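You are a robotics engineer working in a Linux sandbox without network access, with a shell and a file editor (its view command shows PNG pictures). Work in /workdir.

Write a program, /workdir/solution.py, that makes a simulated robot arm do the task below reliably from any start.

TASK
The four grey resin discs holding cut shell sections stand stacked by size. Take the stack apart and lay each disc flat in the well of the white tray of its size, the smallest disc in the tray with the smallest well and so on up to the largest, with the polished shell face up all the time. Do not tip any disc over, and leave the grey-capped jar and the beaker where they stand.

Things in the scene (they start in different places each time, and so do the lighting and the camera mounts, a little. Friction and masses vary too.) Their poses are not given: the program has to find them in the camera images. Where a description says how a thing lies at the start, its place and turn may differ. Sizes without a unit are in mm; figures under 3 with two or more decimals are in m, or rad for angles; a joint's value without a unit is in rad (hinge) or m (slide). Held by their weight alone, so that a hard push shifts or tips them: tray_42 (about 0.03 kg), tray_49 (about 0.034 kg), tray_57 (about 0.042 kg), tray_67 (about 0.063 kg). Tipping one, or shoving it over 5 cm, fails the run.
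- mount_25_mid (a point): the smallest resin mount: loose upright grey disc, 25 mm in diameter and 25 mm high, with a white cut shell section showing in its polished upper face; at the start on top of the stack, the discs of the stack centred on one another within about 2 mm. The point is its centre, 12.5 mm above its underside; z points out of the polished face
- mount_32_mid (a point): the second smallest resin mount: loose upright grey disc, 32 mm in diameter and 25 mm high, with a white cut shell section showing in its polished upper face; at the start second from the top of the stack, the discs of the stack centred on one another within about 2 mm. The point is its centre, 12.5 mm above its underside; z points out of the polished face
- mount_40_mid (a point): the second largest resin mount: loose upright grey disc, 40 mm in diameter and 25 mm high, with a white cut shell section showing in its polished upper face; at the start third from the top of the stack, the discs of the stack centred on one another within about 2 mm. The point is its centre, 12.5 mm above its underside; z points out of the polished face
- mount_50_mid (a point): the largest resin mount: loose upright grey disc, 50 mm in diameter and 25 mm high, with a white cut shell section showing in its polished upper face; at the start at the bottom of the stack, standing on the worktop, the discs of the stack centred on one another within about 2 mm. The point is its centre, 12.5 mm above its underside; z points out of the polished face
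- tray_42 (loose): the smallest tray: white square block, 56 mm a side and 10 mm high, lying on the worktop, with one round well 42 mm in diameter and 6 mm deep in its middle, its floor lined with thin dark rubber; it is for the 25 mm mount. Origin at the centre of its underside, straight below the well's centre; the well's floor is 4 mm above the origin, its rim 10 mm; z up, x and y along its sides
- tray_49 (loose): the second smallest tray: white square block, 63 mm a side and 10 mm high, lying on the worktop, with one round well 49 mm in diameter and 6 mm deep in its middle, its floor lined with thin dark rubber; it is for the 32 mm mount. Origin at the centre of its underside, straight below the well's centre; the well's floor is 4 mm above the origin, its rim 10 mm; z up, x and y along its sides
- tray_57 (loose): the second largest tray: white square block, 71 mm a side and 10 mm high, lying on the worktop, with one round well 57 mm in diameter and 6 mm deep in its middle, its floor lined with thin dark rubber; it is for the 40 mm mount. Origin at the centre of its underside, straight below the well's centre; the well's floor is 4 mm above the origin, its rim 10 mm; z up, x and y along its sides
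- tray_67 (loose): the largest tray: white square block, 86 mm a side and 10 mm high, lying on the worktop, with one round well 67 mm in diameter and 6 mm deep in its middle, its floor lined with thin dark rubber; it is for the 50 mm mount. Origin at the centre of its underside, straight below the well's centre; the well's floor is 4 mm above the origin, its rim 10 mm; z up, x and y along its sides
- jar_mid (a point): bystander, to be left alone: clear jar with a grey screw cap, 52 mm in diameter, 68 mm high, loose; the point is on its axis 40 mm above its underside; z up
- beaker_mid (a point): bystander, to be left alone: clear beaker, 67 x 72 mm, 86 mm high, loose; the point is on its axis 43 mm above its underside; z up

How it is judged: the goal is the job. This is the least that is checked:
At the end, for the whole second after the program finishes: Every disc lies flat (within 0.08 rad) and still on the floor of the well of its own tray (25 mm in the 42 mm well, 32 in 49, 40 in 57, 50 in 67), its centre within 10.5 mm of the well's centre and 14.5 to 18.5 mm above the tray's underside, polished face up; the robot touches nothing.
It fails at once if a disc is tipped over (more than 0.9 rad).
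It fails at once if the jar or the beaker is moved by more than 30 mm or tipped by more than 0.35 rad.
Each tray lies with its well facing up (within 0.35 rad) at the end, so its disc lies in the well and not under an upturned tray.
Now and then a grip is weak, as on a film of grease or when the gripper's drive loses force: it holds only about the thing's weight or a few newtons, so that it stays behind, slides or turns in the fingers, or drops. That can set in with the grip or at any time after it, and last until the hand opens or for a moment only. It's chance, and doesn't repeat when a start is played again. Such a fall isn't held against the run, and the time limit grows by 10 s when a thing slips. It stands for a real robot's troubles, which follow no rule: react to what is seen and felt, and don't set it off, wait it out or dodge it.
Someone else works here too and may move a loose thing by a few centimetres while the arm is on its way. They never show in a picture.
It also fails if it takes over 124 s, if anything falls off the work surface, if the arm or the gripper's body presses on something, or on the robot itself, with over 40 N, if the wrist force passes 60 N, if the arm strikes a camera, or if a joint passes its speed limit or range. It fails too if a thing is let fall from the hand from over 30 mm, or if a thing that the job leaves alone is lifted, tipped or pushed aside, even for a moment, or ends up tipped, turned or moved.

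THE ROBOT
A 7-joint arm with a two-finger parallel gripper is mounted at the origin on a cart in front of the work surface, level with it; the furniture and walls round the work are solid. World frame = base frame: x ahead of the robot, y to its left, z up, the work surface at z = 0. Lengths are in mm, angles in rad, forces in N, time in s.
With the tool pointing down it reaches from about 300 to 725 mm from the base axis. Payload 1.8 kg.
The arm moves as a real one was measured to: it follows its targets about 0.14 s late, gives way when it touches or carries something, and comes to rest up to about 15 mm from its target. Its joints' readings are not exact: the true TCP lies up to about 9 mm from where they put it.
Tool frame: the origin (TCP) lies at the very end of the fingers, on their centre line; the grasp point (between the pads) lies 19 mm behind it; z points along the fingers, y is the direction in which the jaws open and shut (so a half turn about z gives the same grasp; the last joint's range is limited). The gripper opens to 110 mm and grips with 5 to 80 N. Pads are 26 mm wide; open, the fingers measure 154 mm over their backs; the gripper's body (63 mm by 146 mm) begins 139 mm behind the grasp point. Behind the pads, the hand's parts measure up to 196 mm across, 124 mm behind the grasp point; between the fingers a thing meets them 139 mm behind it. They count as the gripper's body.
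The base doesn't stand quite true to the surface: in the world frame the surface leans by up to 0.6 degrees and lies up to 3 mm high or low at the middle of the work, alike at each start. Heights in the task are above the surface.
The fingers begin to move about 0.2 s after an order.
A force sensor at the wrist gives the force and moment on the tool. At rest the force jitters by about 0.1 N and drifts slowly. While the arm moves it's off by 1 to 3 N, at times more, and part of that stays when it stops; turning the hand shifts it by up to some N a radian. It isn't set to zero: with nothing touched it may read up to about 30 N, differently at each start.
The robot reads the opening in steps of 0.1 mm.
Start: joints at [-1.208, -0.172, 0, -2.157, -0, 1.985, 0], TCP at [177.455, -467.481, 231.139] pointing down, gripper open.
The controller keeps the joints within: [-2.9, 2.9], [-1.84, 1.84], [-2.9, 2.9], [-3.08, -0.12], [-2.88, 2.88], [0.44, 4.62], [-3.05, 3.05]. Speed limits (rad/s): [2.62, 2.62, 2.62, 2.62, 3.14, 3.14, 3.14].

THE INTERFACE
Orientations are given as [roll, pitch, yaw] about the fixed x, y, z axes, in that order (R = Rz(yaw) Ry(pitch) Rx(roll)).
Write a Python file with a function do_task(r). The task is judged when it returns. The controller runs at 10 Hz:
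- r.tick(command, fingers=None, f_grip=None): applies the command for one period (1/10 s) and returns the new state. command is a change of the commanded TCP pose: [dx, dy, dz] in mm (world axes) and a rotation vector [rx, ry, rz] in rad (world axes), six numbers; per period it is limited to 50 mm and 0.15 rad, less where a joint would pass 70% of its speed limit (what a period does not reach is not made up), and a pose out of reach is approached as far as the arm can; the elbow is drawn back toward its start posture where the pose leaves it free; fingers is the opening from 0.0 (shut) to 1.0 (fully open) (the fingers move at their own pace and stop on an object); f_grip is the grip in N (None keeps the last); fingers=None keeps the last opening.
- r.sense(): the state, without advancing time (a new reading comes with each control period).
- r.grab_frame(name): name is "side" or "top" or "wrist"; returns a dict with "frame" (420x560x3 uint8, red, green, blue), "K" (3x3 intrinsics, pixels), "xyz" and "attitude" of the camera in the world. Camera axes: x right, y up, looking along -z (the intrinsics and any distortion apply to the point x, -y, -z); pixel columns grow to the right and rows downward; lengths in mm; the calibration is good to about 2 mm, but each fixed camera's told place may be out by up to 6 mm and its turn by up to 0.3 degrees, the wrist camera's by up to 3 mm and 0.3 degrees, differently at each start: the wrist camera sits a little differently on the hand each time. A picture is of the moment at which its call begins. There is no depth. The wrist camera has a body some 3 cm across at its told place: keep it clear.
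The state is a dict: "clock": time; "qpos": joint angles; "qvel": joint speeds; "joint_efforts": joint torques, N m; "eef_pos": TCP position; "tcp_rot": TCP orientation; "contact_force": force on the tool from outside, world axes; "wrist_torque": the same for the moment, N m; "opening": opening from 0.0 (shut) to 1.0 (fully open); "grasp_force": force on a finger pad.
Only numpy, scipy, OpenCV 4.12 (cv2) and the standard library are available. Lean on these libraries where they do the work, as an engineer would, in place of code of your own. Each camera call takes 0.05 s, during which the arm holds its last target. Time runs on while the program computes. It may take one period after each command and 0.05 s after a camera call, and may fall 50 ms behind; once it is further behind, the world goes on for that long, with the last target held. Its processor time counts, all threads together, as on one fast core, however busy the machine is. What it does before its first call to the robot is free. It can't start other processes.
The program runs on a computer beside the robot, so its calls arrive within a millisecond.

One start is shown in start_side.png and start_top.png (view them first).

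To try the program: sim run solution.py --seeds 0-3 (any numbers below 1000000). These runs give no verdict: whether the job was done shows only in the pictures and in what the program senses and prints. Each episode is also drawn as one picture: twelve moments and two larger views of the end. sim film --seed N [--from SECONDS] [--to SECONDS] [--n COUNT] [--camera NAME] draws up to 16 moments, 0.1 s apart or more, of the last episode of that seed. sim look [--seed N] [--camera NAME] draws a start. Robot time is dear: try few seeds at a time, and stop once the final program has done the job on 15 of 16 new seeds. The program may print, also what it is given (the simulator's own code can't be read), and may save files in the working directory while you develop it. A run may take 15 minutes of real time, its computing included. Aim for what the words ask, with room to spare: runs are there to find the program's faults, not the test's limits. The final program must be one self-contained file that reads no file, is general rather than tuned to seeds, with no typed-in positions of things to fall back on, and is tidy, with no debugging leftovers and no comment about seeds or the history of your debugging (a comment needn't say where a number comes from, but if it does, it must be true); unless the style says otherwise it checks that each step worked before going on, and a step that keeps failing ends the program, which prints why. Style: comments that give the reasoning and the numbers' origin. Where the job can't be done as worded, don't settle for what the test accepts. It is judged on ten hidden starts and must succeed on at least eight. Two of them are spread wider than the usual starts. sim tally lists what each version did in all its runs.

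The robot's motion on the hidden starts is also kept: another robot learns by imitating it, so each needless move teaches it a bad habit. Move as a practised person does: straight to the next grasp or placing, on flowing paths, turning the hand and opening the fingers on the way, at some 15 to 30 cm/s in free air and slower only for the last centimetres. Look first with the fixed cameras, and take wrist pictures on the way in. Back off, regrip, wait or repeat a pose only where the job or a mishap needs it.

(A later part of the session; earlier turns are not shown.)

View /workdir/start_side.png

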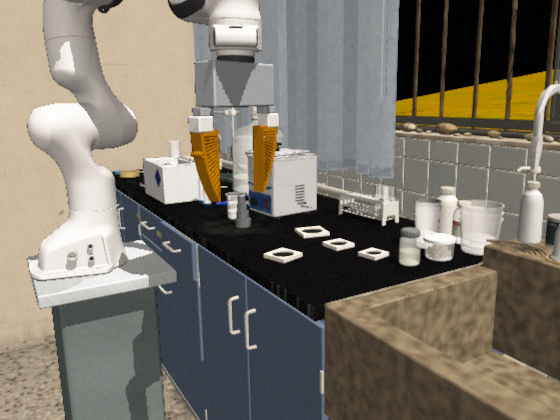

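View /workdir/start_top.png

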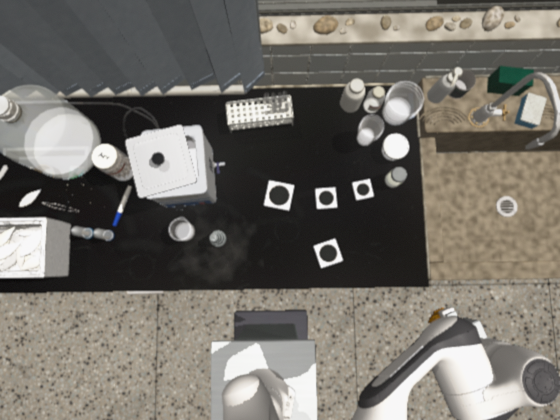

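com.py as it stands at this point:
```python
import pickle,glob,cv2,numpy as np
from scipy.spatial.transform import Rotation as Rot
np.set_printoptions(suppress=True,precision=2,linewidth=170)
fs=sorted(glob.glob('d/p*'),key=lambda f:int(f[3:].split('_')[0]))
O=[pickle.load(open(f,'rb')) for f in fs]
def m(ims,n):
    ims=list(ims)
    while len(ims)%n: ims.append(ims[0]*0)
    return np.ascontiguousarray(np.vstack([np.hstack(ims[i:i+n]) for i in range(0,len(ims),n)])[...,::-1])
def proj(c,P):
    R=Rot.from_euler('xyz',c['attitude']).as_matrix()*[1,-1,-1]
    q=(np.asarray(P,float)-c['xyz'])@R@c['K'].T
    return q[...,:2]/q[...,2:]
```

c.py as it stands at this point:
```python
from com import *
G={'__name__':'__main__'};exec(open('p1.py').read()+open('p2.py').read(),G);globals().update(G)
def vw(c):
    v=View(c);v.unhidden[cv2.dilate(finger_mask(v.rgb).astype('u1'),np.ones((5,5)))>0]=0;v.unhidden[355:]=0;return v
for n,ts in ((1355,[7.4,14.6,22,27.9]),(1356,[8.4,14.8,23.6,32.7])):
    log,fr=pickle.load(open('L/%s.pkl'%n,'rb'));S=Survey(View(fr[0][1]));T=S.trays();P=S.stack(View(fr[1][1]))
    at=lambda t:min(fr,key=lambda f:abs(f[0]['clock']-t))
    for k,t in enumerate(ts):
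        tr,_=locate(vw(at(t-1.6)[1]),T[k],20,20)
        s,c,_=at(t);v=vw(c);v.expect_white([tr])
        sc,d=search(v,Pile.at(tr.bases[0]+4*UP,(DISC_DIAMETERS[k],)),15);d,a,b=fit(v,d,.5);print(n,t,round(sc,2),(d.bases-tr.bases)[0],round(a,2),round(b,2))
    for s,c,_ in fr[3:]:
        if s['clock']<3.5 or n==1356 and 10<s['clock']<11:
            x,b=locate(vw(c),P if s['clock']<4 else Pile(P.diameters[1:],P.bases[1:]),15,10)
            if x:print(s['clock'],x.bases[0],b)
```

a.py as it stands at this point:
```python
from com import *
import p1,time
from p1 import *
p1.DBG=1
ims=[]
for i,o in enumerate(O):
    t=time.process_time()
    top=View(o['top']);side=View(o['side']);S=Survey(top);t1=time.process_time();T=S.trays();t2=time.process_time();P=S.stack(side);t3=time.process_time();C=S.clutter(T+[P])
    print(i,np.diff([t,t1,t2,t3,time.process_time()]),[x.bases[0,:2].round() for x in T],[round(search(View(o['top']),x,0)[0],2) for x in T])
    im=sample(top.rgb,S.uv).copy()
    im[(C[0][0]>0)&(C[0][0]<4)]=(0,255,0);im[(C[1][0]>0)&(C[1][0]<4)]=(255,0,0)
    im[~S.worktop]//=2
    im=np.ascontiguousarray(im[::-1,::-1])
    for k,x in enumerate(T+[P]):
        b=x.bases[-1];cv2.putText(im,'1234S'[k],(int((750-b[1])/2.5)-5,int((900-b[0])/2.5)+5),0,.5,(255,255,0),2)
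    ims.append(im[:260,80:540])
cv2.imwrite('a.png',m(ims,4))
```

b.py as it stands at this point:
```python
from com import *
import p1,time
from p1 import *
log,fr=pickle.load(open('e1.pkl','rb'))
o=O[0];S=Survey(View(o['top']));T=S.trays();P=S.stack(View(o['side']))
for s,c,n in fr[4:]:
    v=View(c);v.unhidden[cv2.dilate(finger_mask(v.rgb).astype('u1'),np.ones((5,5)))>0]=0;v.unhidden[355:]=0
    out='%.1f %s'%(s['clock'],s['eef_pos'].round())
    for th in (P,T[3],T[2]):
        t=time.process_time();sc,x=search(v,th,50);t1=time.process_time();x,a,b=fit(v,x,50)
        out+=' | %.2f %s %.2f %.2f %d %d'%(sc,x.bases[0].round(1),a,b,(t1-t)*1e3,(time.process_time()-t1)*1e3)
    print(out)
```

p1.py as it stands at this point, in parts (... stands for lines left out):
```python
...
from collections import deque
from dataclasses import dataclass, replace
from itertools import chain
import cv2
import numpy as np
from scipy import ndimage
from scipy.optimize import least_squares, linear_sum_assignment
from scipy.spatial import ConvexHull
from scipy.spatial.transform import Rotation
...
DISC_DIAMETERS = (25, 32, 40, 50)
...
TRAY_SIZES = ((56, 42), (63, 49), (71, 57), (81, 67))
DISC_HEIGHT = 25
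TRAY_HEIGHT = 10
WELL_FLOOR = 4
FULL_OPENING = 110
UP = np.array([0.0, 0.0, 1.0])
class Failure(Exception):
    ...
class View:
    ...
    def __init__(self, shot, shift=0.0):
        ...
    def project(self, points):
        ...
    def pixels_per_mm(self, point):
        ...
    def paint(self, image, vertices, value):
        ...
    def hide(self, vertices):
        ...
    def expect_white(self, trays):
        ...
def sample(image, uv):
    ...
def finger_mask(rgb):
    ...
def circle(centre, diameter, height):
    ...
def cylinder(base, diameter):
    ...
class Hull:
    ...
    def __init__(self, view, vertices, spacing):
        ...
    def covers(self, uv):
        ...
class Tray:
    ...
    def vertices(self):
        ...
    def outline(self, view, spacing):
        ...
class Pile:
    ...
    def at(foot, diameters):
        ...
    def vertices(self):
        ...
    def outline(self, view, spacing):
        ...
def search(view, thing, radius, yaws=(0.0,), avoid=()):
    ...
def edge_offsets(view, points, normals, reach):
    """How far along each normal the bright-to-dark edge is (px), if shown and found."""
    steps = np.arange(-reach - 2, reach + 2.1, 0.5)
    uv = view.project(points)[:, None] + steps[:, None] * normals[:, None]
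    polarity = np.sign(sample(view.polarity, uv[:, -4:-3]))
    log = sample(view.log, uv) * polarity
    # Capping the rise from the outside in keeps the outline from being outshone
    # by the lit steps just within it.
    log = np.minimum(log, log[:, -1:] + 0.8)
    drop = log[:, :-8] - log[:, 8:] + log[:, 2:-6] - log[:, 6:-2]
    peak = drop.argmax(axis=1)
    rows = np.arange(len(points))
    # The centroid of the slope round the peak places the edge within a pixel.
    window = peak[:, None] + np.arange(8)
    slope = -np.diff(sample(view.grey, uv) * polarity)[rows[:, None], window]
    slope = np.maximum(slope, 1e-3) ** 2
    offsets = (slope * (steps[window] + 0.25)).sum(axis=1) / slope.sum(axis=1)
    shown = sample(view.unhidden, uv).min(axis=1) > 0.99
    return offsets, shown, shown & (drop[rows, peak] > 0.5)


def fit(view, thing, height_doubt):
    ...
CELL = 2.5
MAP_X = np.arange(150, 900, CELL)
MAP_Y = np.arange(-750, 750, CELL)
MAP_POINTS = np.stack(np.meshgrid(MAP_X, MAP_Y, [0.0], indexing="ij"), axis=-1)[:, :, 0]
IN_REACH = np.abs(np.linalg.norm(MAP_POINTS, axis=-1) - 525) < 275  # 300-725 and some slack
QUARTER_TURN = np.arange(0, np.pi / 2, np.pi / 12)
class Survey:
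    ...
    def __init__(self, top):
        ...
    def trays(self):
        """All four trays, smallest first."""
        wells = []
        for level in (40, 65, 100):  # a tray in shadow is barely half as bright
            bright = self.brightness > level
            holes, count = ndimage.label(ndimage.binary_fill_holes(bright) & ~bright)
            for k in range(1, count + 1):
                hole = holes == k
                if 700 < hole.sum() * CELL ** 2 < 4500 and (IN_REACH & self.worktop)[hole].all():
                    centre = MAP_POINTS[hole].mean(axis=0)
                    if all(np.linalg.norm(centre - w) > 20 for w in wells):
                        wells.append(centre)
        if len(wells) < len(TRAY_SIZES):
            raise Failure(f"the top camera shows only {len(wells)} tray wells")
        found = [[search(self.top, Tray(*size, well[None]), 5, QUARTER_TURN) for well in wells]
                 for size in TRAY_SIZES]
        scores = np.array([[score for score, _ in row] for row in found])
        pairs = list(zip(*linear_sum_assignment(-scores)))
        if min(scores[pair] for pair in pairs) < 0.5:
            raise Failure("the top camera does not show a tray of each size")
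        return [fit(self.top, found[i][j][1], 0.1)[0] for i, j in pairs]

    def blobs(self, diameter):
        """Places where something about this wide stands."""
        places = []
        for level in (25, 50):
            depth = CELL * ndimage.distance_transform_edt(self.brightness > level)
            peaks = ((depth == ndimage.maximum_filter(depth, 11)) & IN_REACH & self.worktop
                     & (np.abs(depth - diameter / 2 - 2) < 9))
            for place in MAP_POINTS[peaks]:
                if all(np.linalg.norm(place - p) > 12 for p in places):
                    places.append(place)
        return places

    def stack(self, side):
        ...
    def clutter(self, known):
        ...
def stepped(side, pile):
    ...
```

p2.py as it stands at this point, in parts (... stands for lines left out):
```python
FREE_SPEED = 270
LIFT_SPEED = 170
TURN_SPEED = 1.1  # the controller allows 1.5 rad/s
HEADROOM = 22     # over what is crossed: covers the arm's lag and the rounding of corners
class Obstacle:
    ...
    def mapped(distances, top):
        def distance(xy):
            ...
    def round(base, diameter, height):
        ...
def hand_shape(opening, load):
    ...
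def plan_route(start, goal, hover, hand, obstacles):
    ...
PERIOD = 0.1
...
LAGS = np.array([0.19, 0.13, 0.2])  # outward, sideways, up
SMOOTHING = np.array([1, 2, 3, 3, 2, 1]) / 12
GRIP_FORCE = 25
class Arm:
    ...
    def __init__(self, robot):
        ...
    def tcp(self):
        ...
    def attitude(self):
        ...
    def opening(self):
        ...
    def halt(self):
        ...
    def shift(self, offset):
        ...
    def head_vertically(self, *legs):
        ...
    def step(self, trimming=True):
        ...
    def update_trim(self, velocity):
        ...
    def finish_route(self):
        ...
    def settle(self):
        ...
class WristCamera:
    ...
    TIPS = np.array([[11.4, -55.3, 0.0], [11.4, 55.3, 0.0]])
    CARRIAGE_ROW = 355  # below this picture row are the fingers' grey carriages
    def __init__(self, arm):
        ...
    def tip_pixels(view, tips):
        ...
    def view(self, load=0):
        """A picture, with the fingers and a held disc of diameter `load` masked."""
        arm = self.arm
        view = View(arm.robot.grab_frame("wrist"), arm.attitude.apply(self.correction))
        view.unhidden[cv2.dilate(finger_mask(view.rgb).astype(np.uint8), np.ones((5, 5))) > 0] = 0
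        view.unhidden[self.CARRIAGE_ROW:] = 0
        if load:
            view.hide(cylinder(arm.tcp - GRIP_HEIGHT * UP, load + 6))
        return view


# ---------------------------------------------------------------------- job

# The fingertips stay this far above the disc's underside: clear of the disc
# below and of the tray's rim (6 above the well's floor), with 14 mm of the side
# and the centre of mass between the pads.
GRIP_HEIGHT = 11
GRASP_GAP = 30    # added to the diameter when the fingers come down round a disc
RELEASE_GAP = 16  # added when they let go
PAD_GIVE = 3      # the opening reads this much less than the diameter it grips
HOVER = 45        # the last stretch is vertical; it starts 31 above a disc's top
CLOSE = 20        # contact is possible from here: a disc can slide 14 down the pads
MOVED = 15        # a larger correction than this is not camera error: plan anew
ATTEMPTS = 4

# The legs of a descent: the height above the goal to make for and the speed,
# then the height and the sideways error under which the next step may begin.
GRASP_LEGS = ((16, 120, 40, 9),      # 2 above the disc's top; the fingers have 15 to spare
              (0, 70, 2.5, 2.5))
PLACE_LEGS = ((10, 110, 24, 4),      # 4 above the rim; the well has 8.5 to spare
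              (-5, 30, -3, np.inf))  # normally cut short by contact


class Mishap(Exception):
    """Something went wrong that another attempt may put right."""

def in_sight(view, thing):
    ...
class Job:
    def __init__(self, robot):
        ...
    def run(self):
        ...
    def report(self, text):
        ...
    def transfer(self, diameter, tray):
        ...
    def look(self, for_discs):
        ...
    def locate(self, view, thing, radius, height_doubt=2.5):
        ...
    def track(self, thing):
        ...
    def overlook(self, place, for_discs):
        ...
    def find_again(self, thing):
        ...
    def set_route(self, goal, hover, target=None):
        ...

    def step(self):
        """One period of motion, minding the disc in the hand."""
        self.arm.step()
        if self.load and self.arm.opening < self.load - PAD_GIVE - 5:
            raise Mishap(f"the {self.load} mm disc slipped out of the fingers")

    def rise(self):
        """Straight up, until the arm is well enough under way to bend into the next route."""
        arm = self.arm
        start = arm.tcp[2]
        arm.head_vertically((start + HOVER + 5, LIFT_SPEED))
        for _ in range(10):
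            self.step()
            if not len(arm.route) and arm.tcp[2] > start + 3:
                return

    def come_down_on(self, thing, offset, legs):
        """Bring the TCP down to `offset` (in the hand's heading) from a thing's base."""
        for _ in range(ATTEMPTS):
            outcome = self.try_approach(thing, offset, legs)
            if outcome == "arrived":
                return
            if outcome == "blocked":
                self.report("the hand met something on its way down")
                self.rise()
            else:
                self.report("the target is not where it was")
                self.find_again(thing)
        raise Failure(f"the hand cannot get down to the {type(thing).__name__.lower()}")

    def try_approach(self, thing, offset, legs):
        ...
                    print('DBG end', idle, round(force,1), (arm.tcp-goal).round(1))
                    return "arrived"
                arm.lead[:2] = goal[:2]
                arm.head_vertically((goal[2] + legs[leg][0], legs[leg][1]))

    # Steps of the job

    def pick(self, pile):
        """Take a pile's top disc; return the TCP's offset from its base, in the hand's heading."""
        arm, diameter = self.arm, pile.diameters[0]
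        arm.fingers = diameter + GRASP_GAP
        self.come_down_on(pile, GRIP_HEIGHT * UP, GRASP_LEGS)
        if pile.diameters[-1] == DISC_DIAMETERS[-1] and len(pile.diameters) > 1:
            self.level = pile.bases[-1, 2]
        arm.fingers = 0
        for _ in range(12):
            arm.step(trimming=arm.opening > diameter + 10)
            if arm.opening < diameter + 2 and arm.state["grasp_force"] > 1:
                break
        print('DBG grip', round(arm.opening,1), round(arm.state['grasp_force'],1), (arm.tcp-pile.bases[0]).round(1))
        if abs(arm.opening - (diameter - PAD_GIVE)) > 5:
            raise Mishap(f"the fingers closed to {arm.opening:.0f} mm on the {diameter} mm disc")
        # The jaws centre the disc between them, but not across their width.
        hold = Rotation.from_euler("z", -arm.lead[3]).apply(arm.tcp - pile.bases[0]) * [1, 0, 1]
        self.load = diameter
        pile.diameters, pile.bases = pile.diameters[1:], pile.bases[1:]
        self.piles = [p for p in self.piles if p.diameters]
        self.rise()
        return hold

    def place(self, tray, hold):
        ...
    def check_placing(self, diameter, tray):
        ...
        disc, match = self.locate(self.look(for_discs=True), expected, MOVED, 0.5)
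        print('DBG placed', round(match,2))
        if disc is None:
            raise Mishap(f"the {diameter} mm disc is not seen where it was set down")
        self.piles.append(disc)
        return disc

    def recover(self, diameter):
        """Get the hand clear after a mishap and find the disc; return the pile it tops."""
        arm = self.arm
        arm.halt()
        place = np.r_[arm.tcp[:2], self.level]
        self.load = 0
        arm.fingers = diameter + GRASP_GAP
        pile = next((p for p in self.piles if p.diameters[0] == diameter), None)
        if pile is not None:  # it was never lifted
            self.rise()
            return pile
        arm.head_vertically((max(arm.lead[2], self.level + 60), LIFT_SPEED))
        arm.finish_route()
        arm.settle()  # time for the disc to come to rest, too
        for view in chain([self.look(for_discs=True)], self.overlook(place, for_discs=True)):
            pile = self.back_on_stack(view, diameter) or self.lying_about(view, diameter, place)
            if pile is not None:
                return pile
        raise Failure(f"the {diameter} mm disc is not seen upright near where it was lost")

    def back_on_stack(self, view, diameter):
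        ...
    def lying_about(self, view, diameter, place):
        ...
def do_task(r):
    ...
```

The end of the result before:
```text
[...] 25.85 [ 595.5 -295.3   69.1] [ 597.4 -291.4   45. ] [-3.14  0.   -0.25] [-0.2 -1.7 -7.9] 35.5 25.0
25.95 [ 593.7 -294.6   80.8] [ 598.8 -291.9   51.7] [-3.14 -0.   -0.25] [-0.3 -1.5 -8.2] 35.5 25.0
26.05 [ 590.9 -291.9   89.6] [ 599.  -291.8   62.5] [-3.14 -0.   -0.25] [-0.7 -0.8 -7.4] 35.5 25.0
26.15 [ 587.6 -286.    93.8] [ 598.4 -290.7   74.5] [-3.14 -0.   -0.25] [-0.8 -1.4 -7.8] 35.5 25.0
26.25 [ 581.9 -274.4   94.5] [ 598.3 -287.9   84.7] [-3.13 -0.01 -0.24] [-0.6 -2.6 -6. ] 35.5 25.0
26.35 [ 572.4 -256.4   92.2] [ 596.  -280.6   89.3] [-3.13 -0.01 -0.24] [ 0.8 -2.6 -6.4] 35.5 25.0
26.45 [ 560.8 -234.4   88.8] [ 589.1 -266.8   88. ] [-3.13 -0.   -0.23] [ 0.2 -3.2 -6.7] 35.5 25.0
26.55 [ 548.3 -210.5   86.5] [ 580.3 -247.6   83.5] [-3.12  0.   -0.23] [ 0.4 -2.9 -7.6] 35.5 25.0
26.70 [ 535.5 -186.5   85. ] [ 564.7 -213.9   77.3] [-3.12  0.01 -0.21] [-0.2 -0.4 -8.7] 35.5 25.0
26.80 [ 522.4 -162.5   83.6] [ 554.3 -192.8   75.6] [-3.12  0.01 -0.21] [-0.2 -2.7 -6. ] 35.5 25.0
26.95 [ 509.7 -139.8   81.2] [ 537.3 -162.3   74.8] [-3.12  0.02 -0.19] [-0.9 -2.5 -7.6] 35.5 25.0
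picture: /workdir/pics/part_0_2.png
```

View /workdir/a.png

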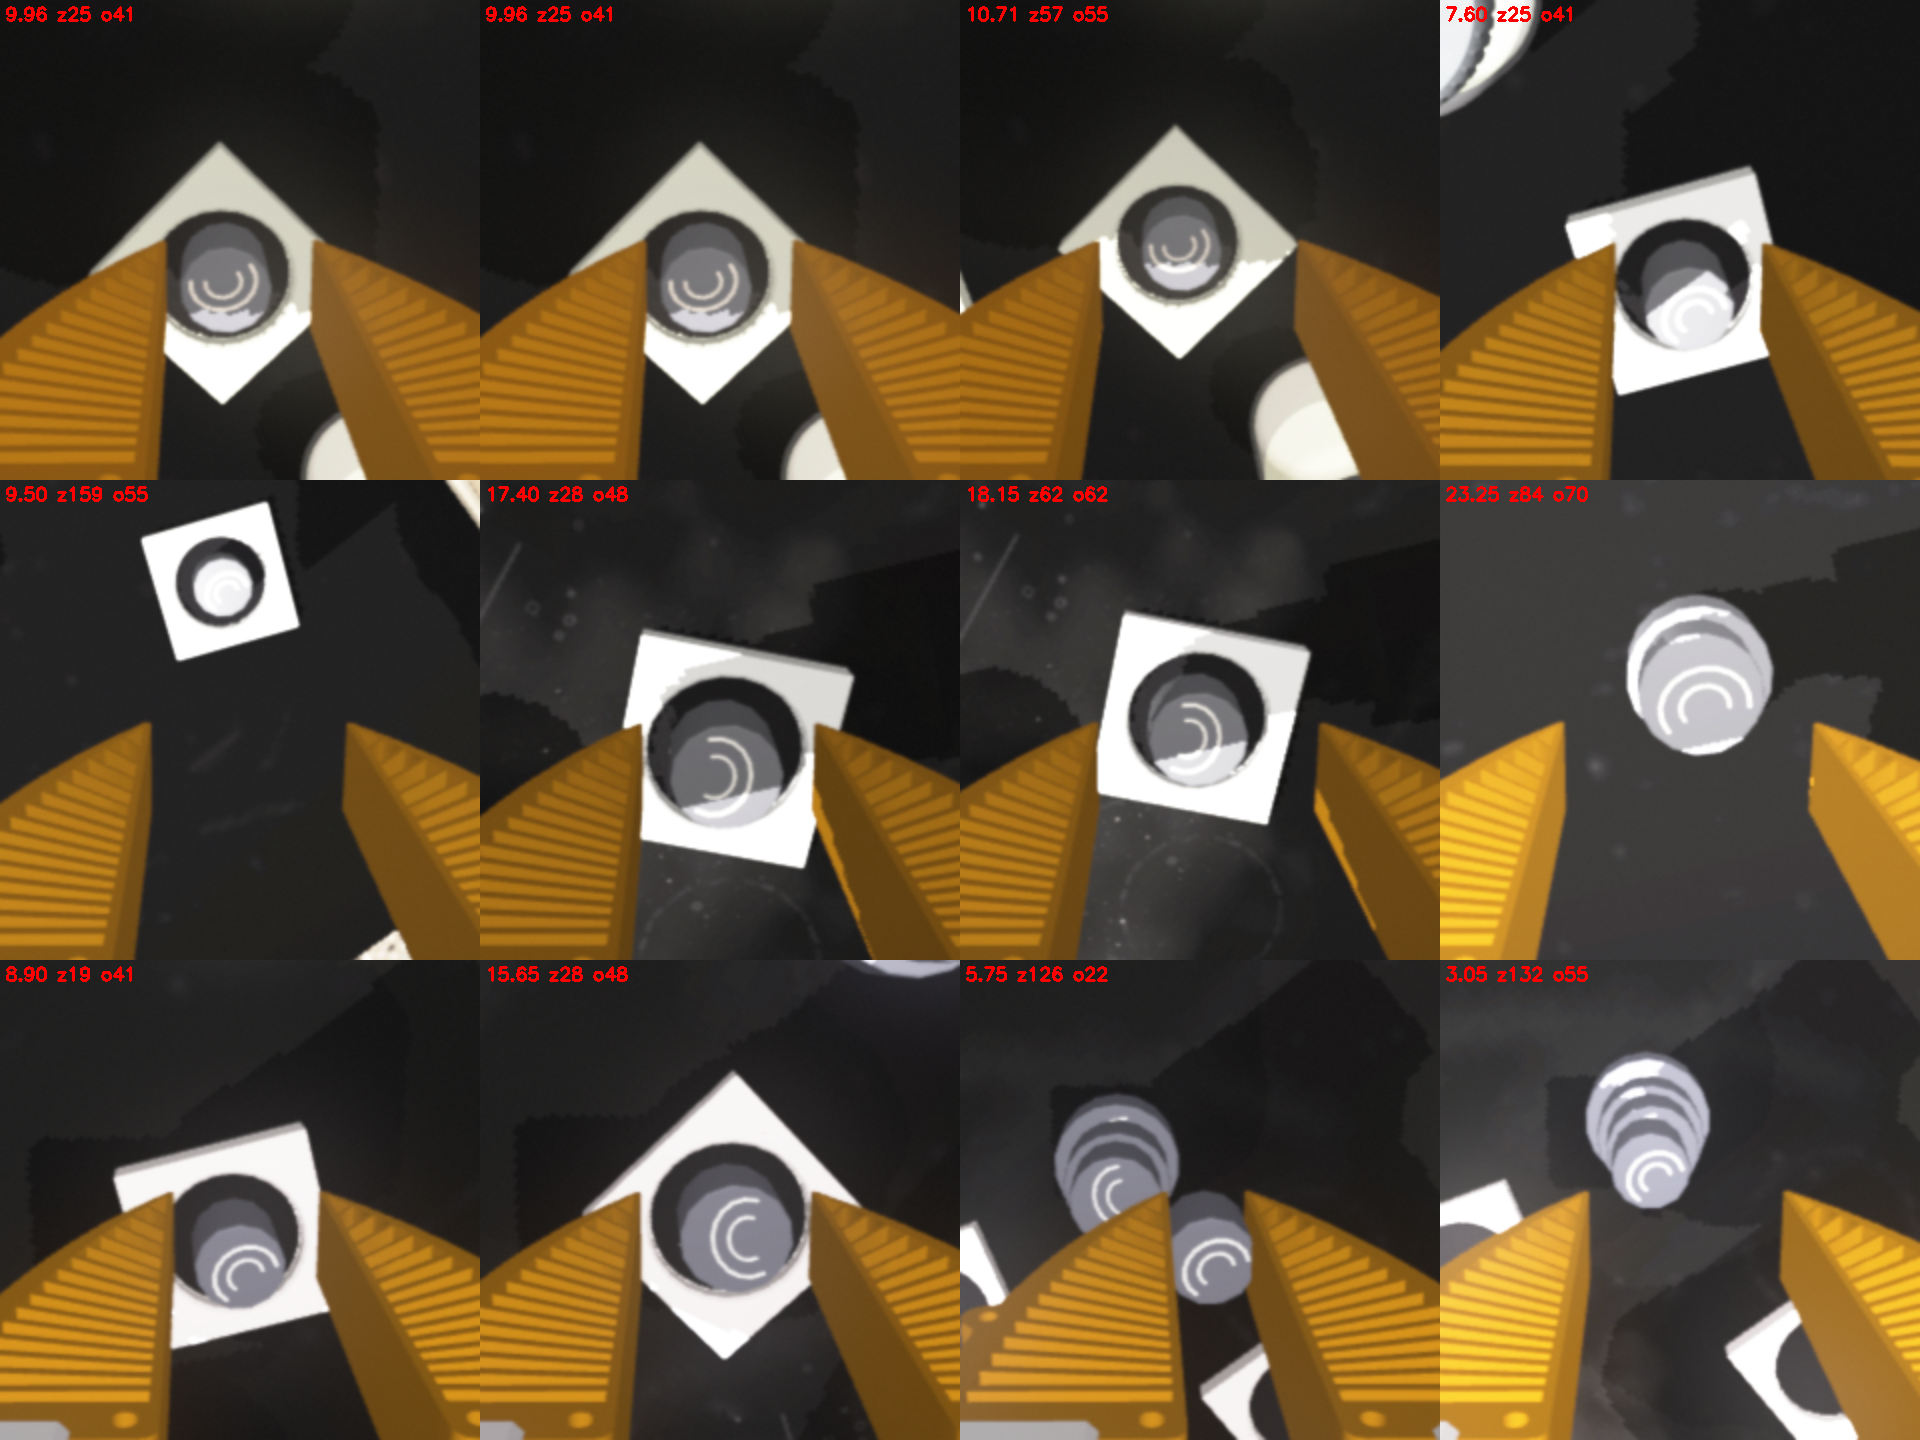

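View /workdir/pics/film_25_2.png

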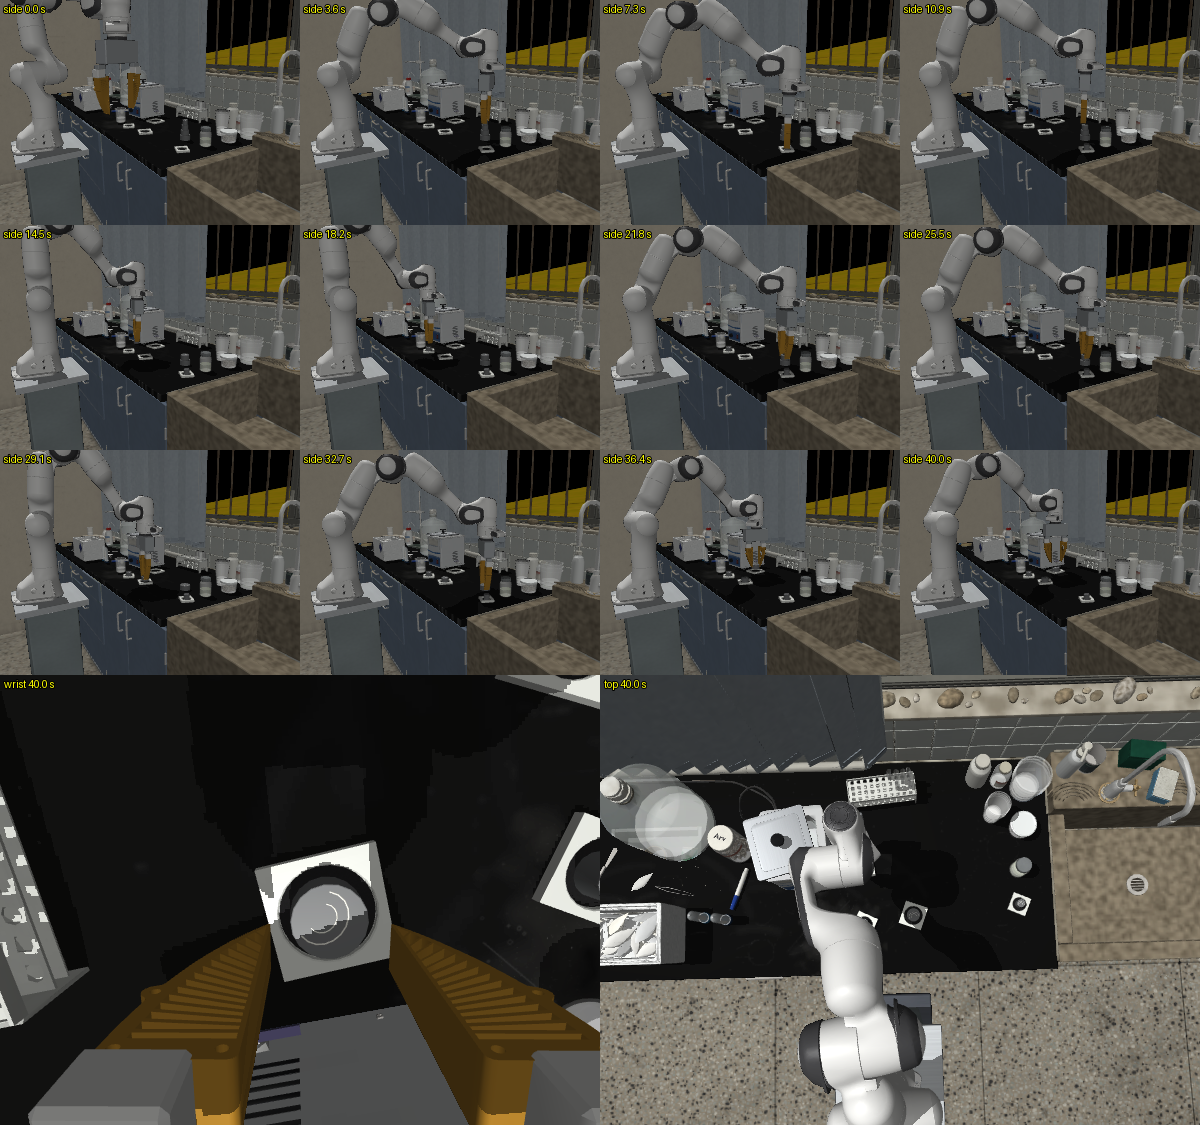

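```bash
cd /workdir; cat > c.py <<'E'
from com import *
import sys
G={'__name__':'__main__'};exec(open('p1.py').read()+open('p2.py').read(),G);globals().update(G)
def vw(c):
    v=View(c);v.unhidden[cv2.dilate(finger_mask(v.rgb).astype('u1'),np.ones((5,5)))>0]=0;v.unhidden[355:]=0;return v
ims=[]
for n in sys.argv[1:]:
    log,fr=pickle.load(open('L/%s.pkl'%n,'rb'));S=Survey(View(fr[0][1]));T=S.trays()
    for k in range(4):
      d=DISC_DIAMETERS[k]
      for s,c,_ in fr[3:]:
        if abs(s['opening']*110-d-16)<2 and s['eef_pos'][2]<40 and np.linalg.norm((s['eef_pos']-T[k].bases[0])[:2])<40:
            v=vw(c);v.hide(cylinder(s['eef_pos']-15*UP,d+6));tr=fit(v,search(v,T[k],40,QUARTER_TURN)[1],10)[0]
            v=vw(c);v.expect_white([tr]);e=Pile.at(tr.bases[0]+4*UP,(d,))
            sc,x=search(v,e,15);x,a,b=fit(v,x,.5);out='%s %d %.2f %s %.2f %.2f'%(n,d,sc,(x.bases-tr.bases)[0].round(1),a,b)
            v=vw(c);m_=v.unhidden*0;v.paint(m_,circle(tr.bases[0],tr.well-1,7),1);v.unhidden*=m_
            sc,x=search(v,e,8);x,a,b=fit(v,x,.5);out+=' | %.2f %s %.2f %.2f'%(sc,(x.bases-tr.bases)[0].round(1),a,b)
            v=vw(c);v.expect_white([tr])
            x,a,b=fit(v,e,.5);out+=' | %s %.2f %.2f'%((x.bases-tr.bases)[0].round(1),a,b)
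            print(out)
E
python3 c.py 1355 1356 1637 1638 1639 1640
```

```text
1355 25 0.84 [-1.4 -0.3  3.8] 1.00 0.84 | 0.92 [-2.1 -0.4  4. ] 0.60 1.00 | [-1.4 -0.3  3.8] 1.00 0.84
1355 32 0.86 [-1.4 -0.9  3.7] 1.00 0.98 | 0.95 [-1.8 -0.9  4. ] 0.58 1.00 | [-1.4 -0.8  3.7] 1.00 0.98
1355 40 0.88 [-0.5 -1.4  3.5] 1.00 0.97 | 0.92 [-0.7 -1.4  3.9] 0.60 1.00 | [-0.5 -1.4  3.5] 1.00 0.97
1355 50 0.79 [2.7 1.6 1.4] 1.00 0.94 | 0.80 [2.9 1.6 2.9] 0.66 1.00 | [2.7 1.6 1.4] 1.00 0.94
1356 25 0.69 [ 1.  -7.7  3.9] 0.74 0.68 | 0.74 [-5.  -1.8  4. ] 0.48 0.75 | [ 3.7 -0.9  4. ] 1.00 0.24
1356 32 0.75 [-2.   0.6  3.7] 1.00 0.95 | 0.80 [-2.5  0.6  3.9] 0.58 1.00 | [-2.   0.6  3.7] 1.00 0.95
1356 40 0.64 [7.2 1.6 4.3] 1.00 0.27 | 0.70 [3.8 0.  3.7] 0.68 1.00 | [3.9 0.1 3.6] 1.00 0.80
1356 50 0.77 [ 0.5 -1.1  2.4] 1.00 0.97 | 0.82 [ 0.7 -1.1  3.6] 0.60 1.00 | [ 0.5 -1.1  2.4] 1.00 0.97
1637 25 0.75 [2.  3.2 3.8] 1.00 0.74 | 0.84 [2.  3.4 3.8] 0.80 0.97 | [1.9 3.1 3.8] 1.00 0.68
1637 32 0.68 [1.2 0.7 3.7] 1.00 0.87 | 0.83 [0.9 0.5 3.8] 0.65 1.00 | [1.2 0.7 3.7] 1.00 0.87
1637 40 0.66 [0.9 1.4 3.2] 0.97 0.88 | 0.74 [0.6 1.2 3.6] 0.62 1.00 | [0.9 1.4 3.2] 0.97 0.88
1637 50 0.80 [1.1 0.9 3. ] 1.00 0.98 | 0.78 [1.1 1.  3.3] 0.62 1.00 | [1.1 0.9 3. ] 1.00 0.98
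1638 25 0.83 [ 1.  -2.   3.8] 1.00 0.94 | 0.92 [ 0.7 -1.8  3.9] 0.70 1.00 | [ 1.  -2.   3.8] 1.00 0.94
1638 32 0.79 [ 0.5 -1.   3.7] 1.00 0.98 | 0.91 [ 0.1 -1.   4. ] 0.64 1.00 | [ 0.5 -1.   3.7] 1.00 0.98
1638 40 0.81 [ 0.9 -1.1  3.4] 1.00 0.97 | 0.90 [ 0.8 -1.1  3.9] 0.65 1.00 | [ 0.9 -1.1  3.4] 1.00 0.97
1638 50 0.86 [1.3 0.2 2.6] 1.00 0.97 | 0.89 [1.3 0.3 3.8] 0.62 1.00 | [1.3 0.2 2.6] 1.00 0.97
1639 25 0.72 [-7.2  3.7  3.9] 1.00 0.45 | 0.92 [ 0.4 -0.1  3.9] 0.66 0.88 | [ 0.4 -0.   4. ] 1.00 0.60
1639 32 0.64 [0.  0.9 3.9] 1.00 0.56 | 0.81 [0.  0.7 3.9] 0.62 0.82 | [0.  0.9 3.9] 1.00 0.56
1639 40 0.77 [ 0.  -0.1  3.6] 1.00 0.85 | 0.85 [-0.3 -0.1  3.8] 0.61 0.89 | [ 0.  -0.1  3.6] 1.00 0.85
1639 50 0.87 [0.2 0.4 1.5] 0.89 0.93 | 0.96 [-1.2  6.6  4.6] 0.48 0.68 | [0.2 0.4 1.5] 0.89 0.93
1640 25 0.74 [-0.7 -0.3  3.8] 1.00 0.84 | 0.79 [-1.  -0.1  3.9] 0.64 0.88 | [-0.7 -0.3  3.8] 1.00 0.84
1640 32 0.76 [-0.1 -0.8  3.8] 1.00 0.75 | 0.83 [-4.7  4.   4.1] 0.52 0.59 | [-0.1 -0.8  3.8] 1.00 0.75
1640 40 0.74 [-0.1 -0.1  3.6] 1.00 0.85 | 0.81 [-7.1  1.7  4.2] 0.52 0.56 | [-0.1 -0.1  3.6] 1.00 0.85
1640 40 0.77 [ 0.  -0.1  3.8] 1.00 0.84 | 0.81 [-6.9  1.6  4.2] 0.51 0.61 | [ 0.  -0.1  3.8] 1.00 0.84
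1640 50 0.78 [1.4 0.  3.7] 1.00 0.85 | 0.81 [1.4 0.1 3.6] 0.63 0.93 | [1.4 0.  3.7] 1.00 0.85
```

```bash
cd /workdir; python3 - <<'E'
s=open('p1.py').read()
def rep(a,b):
    global s
    assert s.count(a)==1,(s.count(a),a);s=s.replace(a,b)
rep("""    uv = view.project(points)[:, None] + steps[:, None] * normals[:, None]
    polarity = np.sign(sample(view.polarity, uv[:, -4:-3]))
""","""    centres, normals = view.project(points)[:, None], normals[:, None]
    uv = centres + steps[:, None] * normals
    polarity = np.sign(sample(view.polarity, centres + 2 * normals))
""")
rep("well[None]), 5, QUARTER_TURN)","well[None]), 10, QUARTER_TURN)")
rep("for level in (25, 50):","for level in (15, 25, 35, 50):  # from a stack in shadow to one on the dusty patch")
open('p1.py','w').write(s)
s=open('p2.py').read()
rep("(0, 70, 2.5, 2.5))","(0, 70, 5, 3))         # the fingers start 0.2 s late, by when the hand is down")
rep("GRASP_LEGS = ((16, 120, 40, 9),      #","GRASP_LEGS = ((16, 130, 45, 9),      #")
rep("(-5, 30, -3, np.inf))","(-8, 35, -4, np.inf))")
rep("(10, 110, 24, 4),  ","(10, 120, 26, 4),  ")
a=s.index("    def rise(self):");b=s.index("    def come_down_on")
s=s[:a]+'''    def rise(self, needs_firm_grip=False):
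        """Go straight up until the arm is well enough under way to bend into the next route.

        Returns False if it stayed down because the grip turned out weak.
        """
        arm = self.arm
        start = arm.tcp[2]
        arm.head_vertically((start + HOVER + 5, LIFT_SPEED))
        for _ in range(10):
            self.step()
            risen = arm.tcp[2] - start
            if needs_firm_grip and risen < 1 and arm.state["grasp_force"] < GRIP_FORCE / 4:
                arm.halt()
                arm.head_vertically((start, LIFT_SPEED))
                return False
            if not len(arm.route) and risen > 3:
                break
        return True

'''+s[b:]
a=s.index("    def pick(self");b=s.index("    def recover")
s=s[:a]+'''    def grip(self, diameter):
        arm = self.arm
        arm.fingers = 0
        for _ in range(10):
            arm.step(trimming=arm.opening > diameter + 10)
            if arm.opening < diameter + 2 and arm.state["grasp_force"] > 0.5:
                break
        if abs(arm.opening - (diameter - PAD_GIVE)) > 5:
            raise Mishap(f"the fingers closed to {arm.opening:.0f} mm on the {diameter} mm disc")
        self.load = diameter

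    def let_go(self):
        arm = self.arm
        arm.fingers = self.load + RELEASE_GAP
        for _ in range(10):
            arm.step(trimming=False)
            if arm.opening > self.load + 3:
                self.load = 0
                return
        raise Failure("the fingers do not open")

    def pick(self, pile):
        """Take a pile's top disc; return the TCP's offset from its base, in the hand's heading."""
        arm, diameter = self.arm, pile.diameters[0]
        arm.fingers = diameter + GRASP_GAP
        self.come_down_on(pile, GRIP_HEIGHT * UP, GRASP_LEGS)
        if len(pile.diameters) > 1:
            self.level = pile.bases[-1, 2]
        self.grip(diameter)
        print('DBG grip', round(arm.opening,1), round(arm.state['grasp_force'],1), (arm.tcp-pile.bases[0]).round(1))
        # The jaws centre the disc between them, but not across their width.
        hold = Rotation.from_euler("z", -arm.lead[3]).apply(arm.tcp - pile.bases[0]) * [1, 0, 1]
        pile.diameters, pile.bases = pile.diameters[1:], pile.bases[1:]
        self.piles = [p for p in self.piles if p.diameters]
        if not self.rise(needs_firm_grip=True):
            self.report(f"the grip on the {diameter} mm disc is weak: gripping again")
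            self.let_go()
            self.grip(diameter)
            self.rise()
        return hold

    def place(self, tray, hold):
        tray.bases[0, 2] = self.level
        self.come_down_on(tray, hold + WELL_FLOOR * UP, PLACE_LEGS)
        self.arm.halt()
        self.let_go()

    def check_placing(self, diameter, tray):
        """Rise off the disc and see where it lies."""
        expected = Pile.at(np.r_[self.arm.tcp[:2], tray.bases[0, 2] + WELL_FLOOR], (diameter,))
        self.rise()
        view = self.look(for_discs=True)
        # The rim and the hand's shadow take away up to half of the outline.
        for guess in (expected, search(view, expected, MOVED)[1]):
            disc, _, on_edge = fit(view, guess, 0.5)
            print('DBG placed', round(on_edge,2))
            if on_edge > 0.5:
                self.piles.append(disc)
                return disc
        raise Mishap(f"the {diameter} mm disc is not seen where it was set down")

'''+s[b:]
open('p2.py','w').write(s)
E
python3 a.py | awk '{print $1,$2,$3,$4,$5}' | head -3; python3 c.py 1637 1639 1640 | cut -d'|' -f1,3
cat p1.py p2.py wrap.py > dev.py; sim run dev.py --seeds 5-12 | grep -v "DBG seen.* \(0.9[0-9]*\|1.0\)$"
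```

```text
0 [0.02 0.17 0.12 0.04]
1 [0.03 0.15 0.13 0.03]
2 [0.02 0.14 0.12 0.03]
1637 25 0.75 [2.  3.6 3.8] 1.00 1.00 | [2.  3.6 3.8] 1.00 1.00
1637 32 0.68 [1.2 0.7 3.7] 1.00 0.82 | [1.2 0.7 3.7] 1.00 0.82
1637 40 0.66 [0.9 1.4 3.2] 0.97 0.86 | [0.9 1.4 3.2] 0.97 0.86
1637 50 0.80 [1.1 0.9 3. ] 1.00 0.98 | [1.1 0.9 2.9] 1.00 0.97
1639 25 0.72 [-7.1  3.7  3.9] 1.00 0.43 | [0.4 0.  4. ] 1.00 0.62
1639 32 0.64 [0.  0.8 3.9] 1.00 0.54 | [0.  0.8 3.9] 1.00 0.54
1639 40 0.77 [ 0.  -0.1  3.6] 1.00 0.85 | [ 0.  -0.1  3.6] 1.00 0.85
1639 50 0.87 [0.2 0.4 1.3] 0.88 0.92 | [0.2 0.4 1.3] 0.88 0.92
1640 25 0.74 [-0.7 -0.3  3.8] 1.00 0.86 | [-0.7 -0.3  3.8] 1.00 0.86
1640 32 0.76 [-0.  -0.8  3.8] 1.00 0.72 | [-0.  -0.8  3.8] 1.00 0.72
1640 40 0.74 [-0.  -0.2  3.6] 1.00 0.86 | [-0.  -0.2  3.6] 1.00 0.86
1640 40 0.77 [ 0.  -0.1  3.8] 1.00 0.82 | [ 0.  -0.1  3.8] 1.00 0.82
1640 50 0.78 [1.4 0.1 3.7] 1.00 0.85 | [1.4 0.1 3.7] 1.00 0.85
seed 5: ran (29.45 s, 0.35 s of it while the program computed)
  peaks (forces smoothed over 0.04 s; joint_speed as a share of its limit): {'wrist_N': 8.45, 'joint_speed': 0.37}
  printed:
    DBG end 6 -0.5 [1.9 0.5 3.4]
    DBG grip 21.8 25.0 [ 2.  -0.7 11.7]
    DBG touch 4.9 [ 0.3 -1.  -4.4]
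    DBG placed 0.73
    8.2 s: the 25 mm disc lies in its well, 1.7 mm off centre
    DBG end 5 -0.8 [-1.4 -0.4  3.9]
    DBG grip 28.8 25.0 [-0.6  0.2 13.4]
    DBG touch 3.5 [ 0.2 -0.  -3.3]
    DBG placed 0.82
    14.7 s: the 32 mm disc lies in its well, 0.7 mm off centre
    DBG end 5 -0.1 [-1.   0.   3.1]
    DBG grip 37.0 25.0 [-0.8  0.1 11.5]
    DBG touch 13.4 [-1.5  0.6 -1.7]
    DBG placed 0.68
    20.4 s: the 40 mm disc lies in its well, 0.4 mm off centre
    DBG end 5 -0.5 [-1.6  0.6  4.9]
    DBG grip 47.0 25.0 [-1.6  0.7 12.5]
    DBG touch 6.0 [ 0.1  1.3 -3.5]
    DBG placed 0.87
    27.5 s: the 50 mm disc lies in its well, 1.4 mm off centre
    log L/1822.pkl
seed 6: ran (33.42 s, 0.27 s of it while the program computed)
  peaks (forces smoothed over 0.04 s; joint_speed as a share of its limit): {'wrist_N': 8.05, 'joint_speed': 0.41}
  printed:
    DBG end 5 0.0 [ 0.8 -0.2  4.6]
    DBG grip 21.8 25.0 [ 1.5 -2.7 11.7]
    DBG end 5 0.6 [-0.8 -0.6 -4.6]
    DBG placed 0.66
    8.7 s: the 25 mm disc lies in its well, 1.1 mm off centre
    DBG end 5 -0.8 [-0.6 -0.5  3.8]
    DBG grip 28.9 25.0 [-0.3 -0.3 11.5]
    DBG touch 3.3 [ 0.   0.1 -3.6]
    DBG placed 0.67
    15.8 s: the 32 mm disc lies in its well, 0.9 mm off centre
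    DBG end 5 0.3 [-1.2  1.5  3.3]
    DBG grip 37.0 25.0 [-0.8 -1.4 11.4]
    DBG touch 2.6 [ 0.7  0.9 -3.2]
    DBG placed 0.72
    23.6 s: the 40 mm disc lies in its well, 1.5 mm off centre
    DBG end 5 -0.7 [-1.6 -1.1  2.9]
    DBG grip 47.0 25.0 [-0.1  1.5 11.3]
    DBG touch 7.8 [ 0.3 -0.5 -2.9]
    DBG placed 0.74
    31.5 s: the 50 mm disc lies in its well, 1.7 mm off centre
    log L/1823.pkl
seed 7: ran (33.37 s, 0.32 s of it while the program computed)
  peaks (forces smoothed over 0.04 s; joint_speed as a share of its limit): {'wrist_N': 6.52, 'joint_speed': 0.25}
  printed:
    DBG end 6 -0.2 [ 1.5 -1.   2.8]
    DBG grip 21.8 25.0 [ 1.3 -1.9 11.8]
    DBG touch 3.8 [ 0.7 -1.7 -2.6]
    DBG placed 0.98
    7.6 s: the 25 mm disc lies in its well, 2.4 mm off centre
    DBG end 6 -0.3 [-1.5  0.6  2.9]
    DBG grip 28.9 25.0 [-1.1  0.9 11.2]
    DBG touch 10.0 [ 0.2 -0.1 -1.9]
    DBG placed 0.98
    14.3 s: the 32 mm disc lies in its well, 1.2 mm off centre
    DBG end 5 0.3 [-1.5 -0.2  3.6]
    DBG grip 37.0 25.0 [ 0.3  1.7 11.5]
    DBG touch 3.2 [ 1.7  0.4 -1.3]
    DBG placed 0.96
    22.6 s: the 40 mm disc lies in its well, 2.1 mm off centre
    DBG end 5 -0.1 [-1.5  0.1  3.5]
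    DBG grip 47.0 25.0 [ 1.7  2.8 11.4]
    DBG touch 3.2 [ 0.8 -0.4 -2.8]
    DBG placed 0.97
    31.4 s: the 50 mm disc lies in its well, 1.3 mm off centre
    log L/1821.pkl
seed 8: ran (31.52 s, 0.27 s of it while the program computed)
  peaks (forces smoothed over 0.04 s; joint_speed as a share of its limit): {'wrist_N': 6.81, 'joint_speed': 0.3}; upsets: ['tray_42 was moved 16 mm at 5.3 s']
  printed:
    DBG end 6 0.6 [ 2.7 -0.   3.6]
    DBG grip 21.8 25.0 [ 1.6 -1.1 11.4]
    DBG touch 11.2 [ 1.2 -2.6 -1.1]
    DBG placed 0.72
    8.1 s: the 25 mm disc lies in its well, 2.3 mm off centre
    DBG end 6 -0.5 [-2.1  0.9  2.6]
    DBG grip 28.9 25.0 [-1.6  1.4 11.6]
    DBG touch 2.8 [ 0.5 -0.2 -2.4]
    DBG placed 0.85
    14.8 s: the 32 mm disc lies in its well, 0.8 mm off centre
    DBG end 6 0.2 [-1.4  0.3  2.6]
    DBG grip 37.0 25.0 [-1.1  0.7 11.5]
    DBG touch 4.3 [ 1.2  0.9 -2.8]
    DBG placed 0.68
    22.1 s: the 40 mm disc lies in its well, 1.7 mm off centre
    DBG end 5 -0.2 [-1.8 -1.6  3.8]
    DBG grip 47.0 25.0 [ 0.3  2.  11.5]
    DBG touch 11.0 [ 0.4 -0.5 -3. ]
    DBG placed 0.91
    29.6 s: the 50 mm disc lies in its well, 1.4 mm off centre
    log L/1824.pkl
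seed 9: ran (39.29 s, 0.19 s of it while the program computed)
  peaks (forces smoothed over 0.04 s; joint_speed as a share of its limit): {'wrist_N': 6.01, 'joint_speed': 0.2}; upsets: ['tray_42 was moved 22 mm at 6.0 s']
  printed:
    DBG end 7 0.1 [2.  0.9 2.6]
    DBG grip 21.9 25.1 [ 2.   0.3 11.4]
    DBG touch 3.0 [ 0.9 -0.6 -3.3]
    DBG placed 0.24
    DBG placed 0.2
    9.0 s: the 25 mm disc is not seen where it was set down
    10.9 s: the 25 mm disc lies in its well, 1.2 mm off centre
    DBG end 6 -0.4 [-1.4  1.4  2.9]
    DBG grip 29.0 25.0 [-0.9 -0.  12.8]
    DBG touch 4.2 [ 1.7  0.5 -3.2]
    DBG placed 0.43
    DBG placed 0.36
    18.6 s: the 32 mm disc is not seen where it was set down
    20.5 s: the 32 mm disc lies in its well, 1.2 mm off centre
    DBG end 6 0.6 [-2.6  0.6  4.3]
    DBG grip 37.1 25.0 [-2.2 -0.6 11.3]
    DBG touch 7.3 [ 0.1 -0.1 -4.7]
    DBG placed 0.43
    DBG placed 0.19
    27.9 s: the 40 mm disc is not seen where it was set down
    DBG seen 29.2 [486. -27.  72.] [539.3  32.6  25.2] [0.  0.9 0.1] 0.84
    DBG end 5 -1.0 [-1.9  0.8  3.9]
    31.7 s: the fingers closed to 0 mm on the 40 mm disc
    DBG end 5 -1.2 [-0.9 -0.1  3.5]
    34.4 s: the fingers closed to 0 mm on the 40 mm disc
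    DBG end 6 0.1 [-0.   0.1  3.8]
    37.5 s: the fingers closed to 0 mm on the 40 mm disc
    Stopped: the 40 mm disc is not in its tray after 4 attempts
    log L/1853.pkl
seed 10: ran (33.87 s, 0.23 s of it while the program computed)
  peaks (forces smoothed over 0.04 s; joint_speed as a share of its limit): {'wrist_N': 8.39, 'joint_speed': 0.33}
  printed:
    DBG end 6 -0.4 [0.5 1.9 3.4]
    DBG grip 21.7 25.0 [ 0.1  0.3 12.2]
    DBG touch 4.8 [ 1.5 -1.4 -1.7]
    DBG placed 0.94
    7.8 s: the 25 mm disc lies in its well, 2.4 mm off centre
    DBG end 6 -0.7 [-1.4 -0.2  2.5]
    DBG grip 28.8 25.0 [-0.6  0.4 12.6]
    DBG touch 3.3 [ 1.6  0.4 -1.5]
    DBG placed 0.95
    15.5 s: the 32 mm disc lies in its well, 1.8 mm off centre
    DBG end 6 -0.7 [-0.2 -0.7  3.3]
    DBG grip 36.8 25.0 [-0.  -0.5 11.7]
    DBG end 6 1.2 [ 0.4 -0.4 -4. ]
    DBG placed 0.69
    23.4 s: the 40 mm disc lies in its well, 0.3 mm off centre
    DBG end 6 -0.9 [-1.5  0.8  2.5]
    DBG grip 45.5 25.0 [-1.3  0.8 12.4]
    26.5 s: the grip on the 50 mm disc is weak: gripping again
    DBG end 7 2.2 [ 1.5 -1.1 -4.7]
    DBG placed 0.81
    31.9 s: the 50 mm disc lies in its well, 1.2 mm off centre
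    log L/1861.pkl
seed 11: ran (35.57 s, 0.37 s of it while the program computed)
  peaks (forces smoothed over 0.04 s; joint_speed as a share of its limit): {'wrist_N': 5.04, 'joint_speed': 0.44}
  printed:
    DBG end 11 -0.1 [ 3.2 -0.5 -1.9]
    DBG grip 21.8 25.0 [ 1.9 -1.3 10.3]
    DBG seen 6.4 [ 552. -264.  106.] [ 390.2 -329.1    3. ] [ 9.5 -0.8 -5.3] 0.77
    DBG end 4 0.4 [-1.   0.6 -4.4]
    DBG placed 0.9
    10.0 s: the 25 mm disc lies in its well, 0.5 mm off centre
    DBG seen 11.5 [ 611. -220.  102.] [ 695.4 -191.2   68.3] [ 0.1 -2.3  9.3] 0.84
    DBG end 6 0.1 [2.5 0.3 2.3]
    DBG grip 27.1 25.0 [ 2.6 -2.6 11.2]
    13.4 s: the grip on the 32 mm disc is weak: gripping again
    DBG end 5 0.7 [-0.5  0.  -5.1]
    DBG placed 0.84
    19.0 s: the 32 mm disc lies in its well, 1.6 mm off centre
    DBG seen 19.9 [ 498. -216.   81.] [ 694.  -189.3   34. ] [ 1.5 -0.9  1.4] 0.82
    DBG unseen 20.7167 [ 674. -184.   86.]
    DBG end 5 -0.1 [ 0.6 -0.6  4.2]
    DBG grip 35.3 25.0 [ 0.3 -0.6 12.8]
    DBG seen 23.7 [ 697. -130.   82.] [687.5 -40.2  16.1] [ 1.  -0.9  6.5] 0.89
    DBG touch 3.7 [-1.3 -0.7 -3.7]
    DBG placed 0.81
    26.1 s: the 40 mm disc lies in its well, 1.0 mm off centre
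    DBG seen 26.9 [ 685. -101.   72.] [ 694.7 -187.7   15.3] [1.4 0.8 5.5] 0.73
    DBG end 6 -0.4 [-0.8 -1.1  3. ]
    DBG grip 45.6 25.0 [-0.3 -0.2 12.3]
    DBG touch 3.2 [ 0.9  0.5 -2.1]
    DBG placed 0.83
    33.6 s: the 50 mm disc lies in its well, 1.0 mm off centre
    log L/1869.pkl
seed 12: ran (33.39 s, 0.24 s of it while the program computed)
  peaks (forces smoothed over 0.04 s; joint_speed as a share of its limit): {'wrist_N': 6.82, 'joint_speed': 0.32}
  printed:
    DBG end 5 -0.3 [2.  1.2 4. ]
    DBG grip 21.9 25.0 [ 1.9 -0.3 11.5]
    5.1 s: the grip on the 25 mm disc is weak: gripping again
    DBG end 4 -0.4 [-0.5 -1.  -4.3]
    DBG placed 0.87
    9.8 s: the 25 mm disc lies in its well, 0.5 mm off centre
    DBG end 6 -0.5 [-1.  -0.7  2.6]
    DBG grip 27.5 25.0 [-0.9 -0.7 11.4]
    DBG touch 7.4 [ 0.3  0.9 -3.8]
    DBG placed 0.85
    16.8 s: the 32 mm disc lies in its well, 0.9 mm off centre
    DBG seen 17.0 [457. 124.  51.] [555.3  88.   26.4] [ 0.3 -0.7 -1.4] 0.84
    DBG end 5 -0.1 [-1.5 -0.5  3.4]
    DBG grip 35.7 25.0 [-0.5 -0.4 11.7]
    DBG touch 3.4 [ 0.9 -0.4 -2.4]
    DBG placed 0.79
    23.7 s: the 40 mm disc lies in its well, 1.3 mm off centre
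    DBG end 6 -0.4 [-1.6 -0.   2.9]
    DBG grip 45.6 25.0 [-1.  -0.7 13.2]
    DBG touch 3.2 [ 1.2  0.9 -2.7]
    DBG placed 0.88
    31.4 s: the 50 mm disc lies in its well, 1.4 mm off centre
    log L/1890.pkl
seed 5 drawn, picture: /workdir/pics/film_33_5.png
seed 6 drawn, picture: /workdir/pics/film_33_6.png
seed 7 drawn, picture: /workdir/pics/film_33_7.png
seed 8 drawn, picture: /workdir/pics/film_33_8.png
seed 9 drawn, picture: /workdir/pics/film_33_9.png
seed 10 drawn, picture: /workdir/pics/film_33_10.png
seed 11 drawn, picture: /workdir/pics/film_33_11.png
seed 12 drawn, picture: /workdir/pics/film_33_12.png
8 run
```

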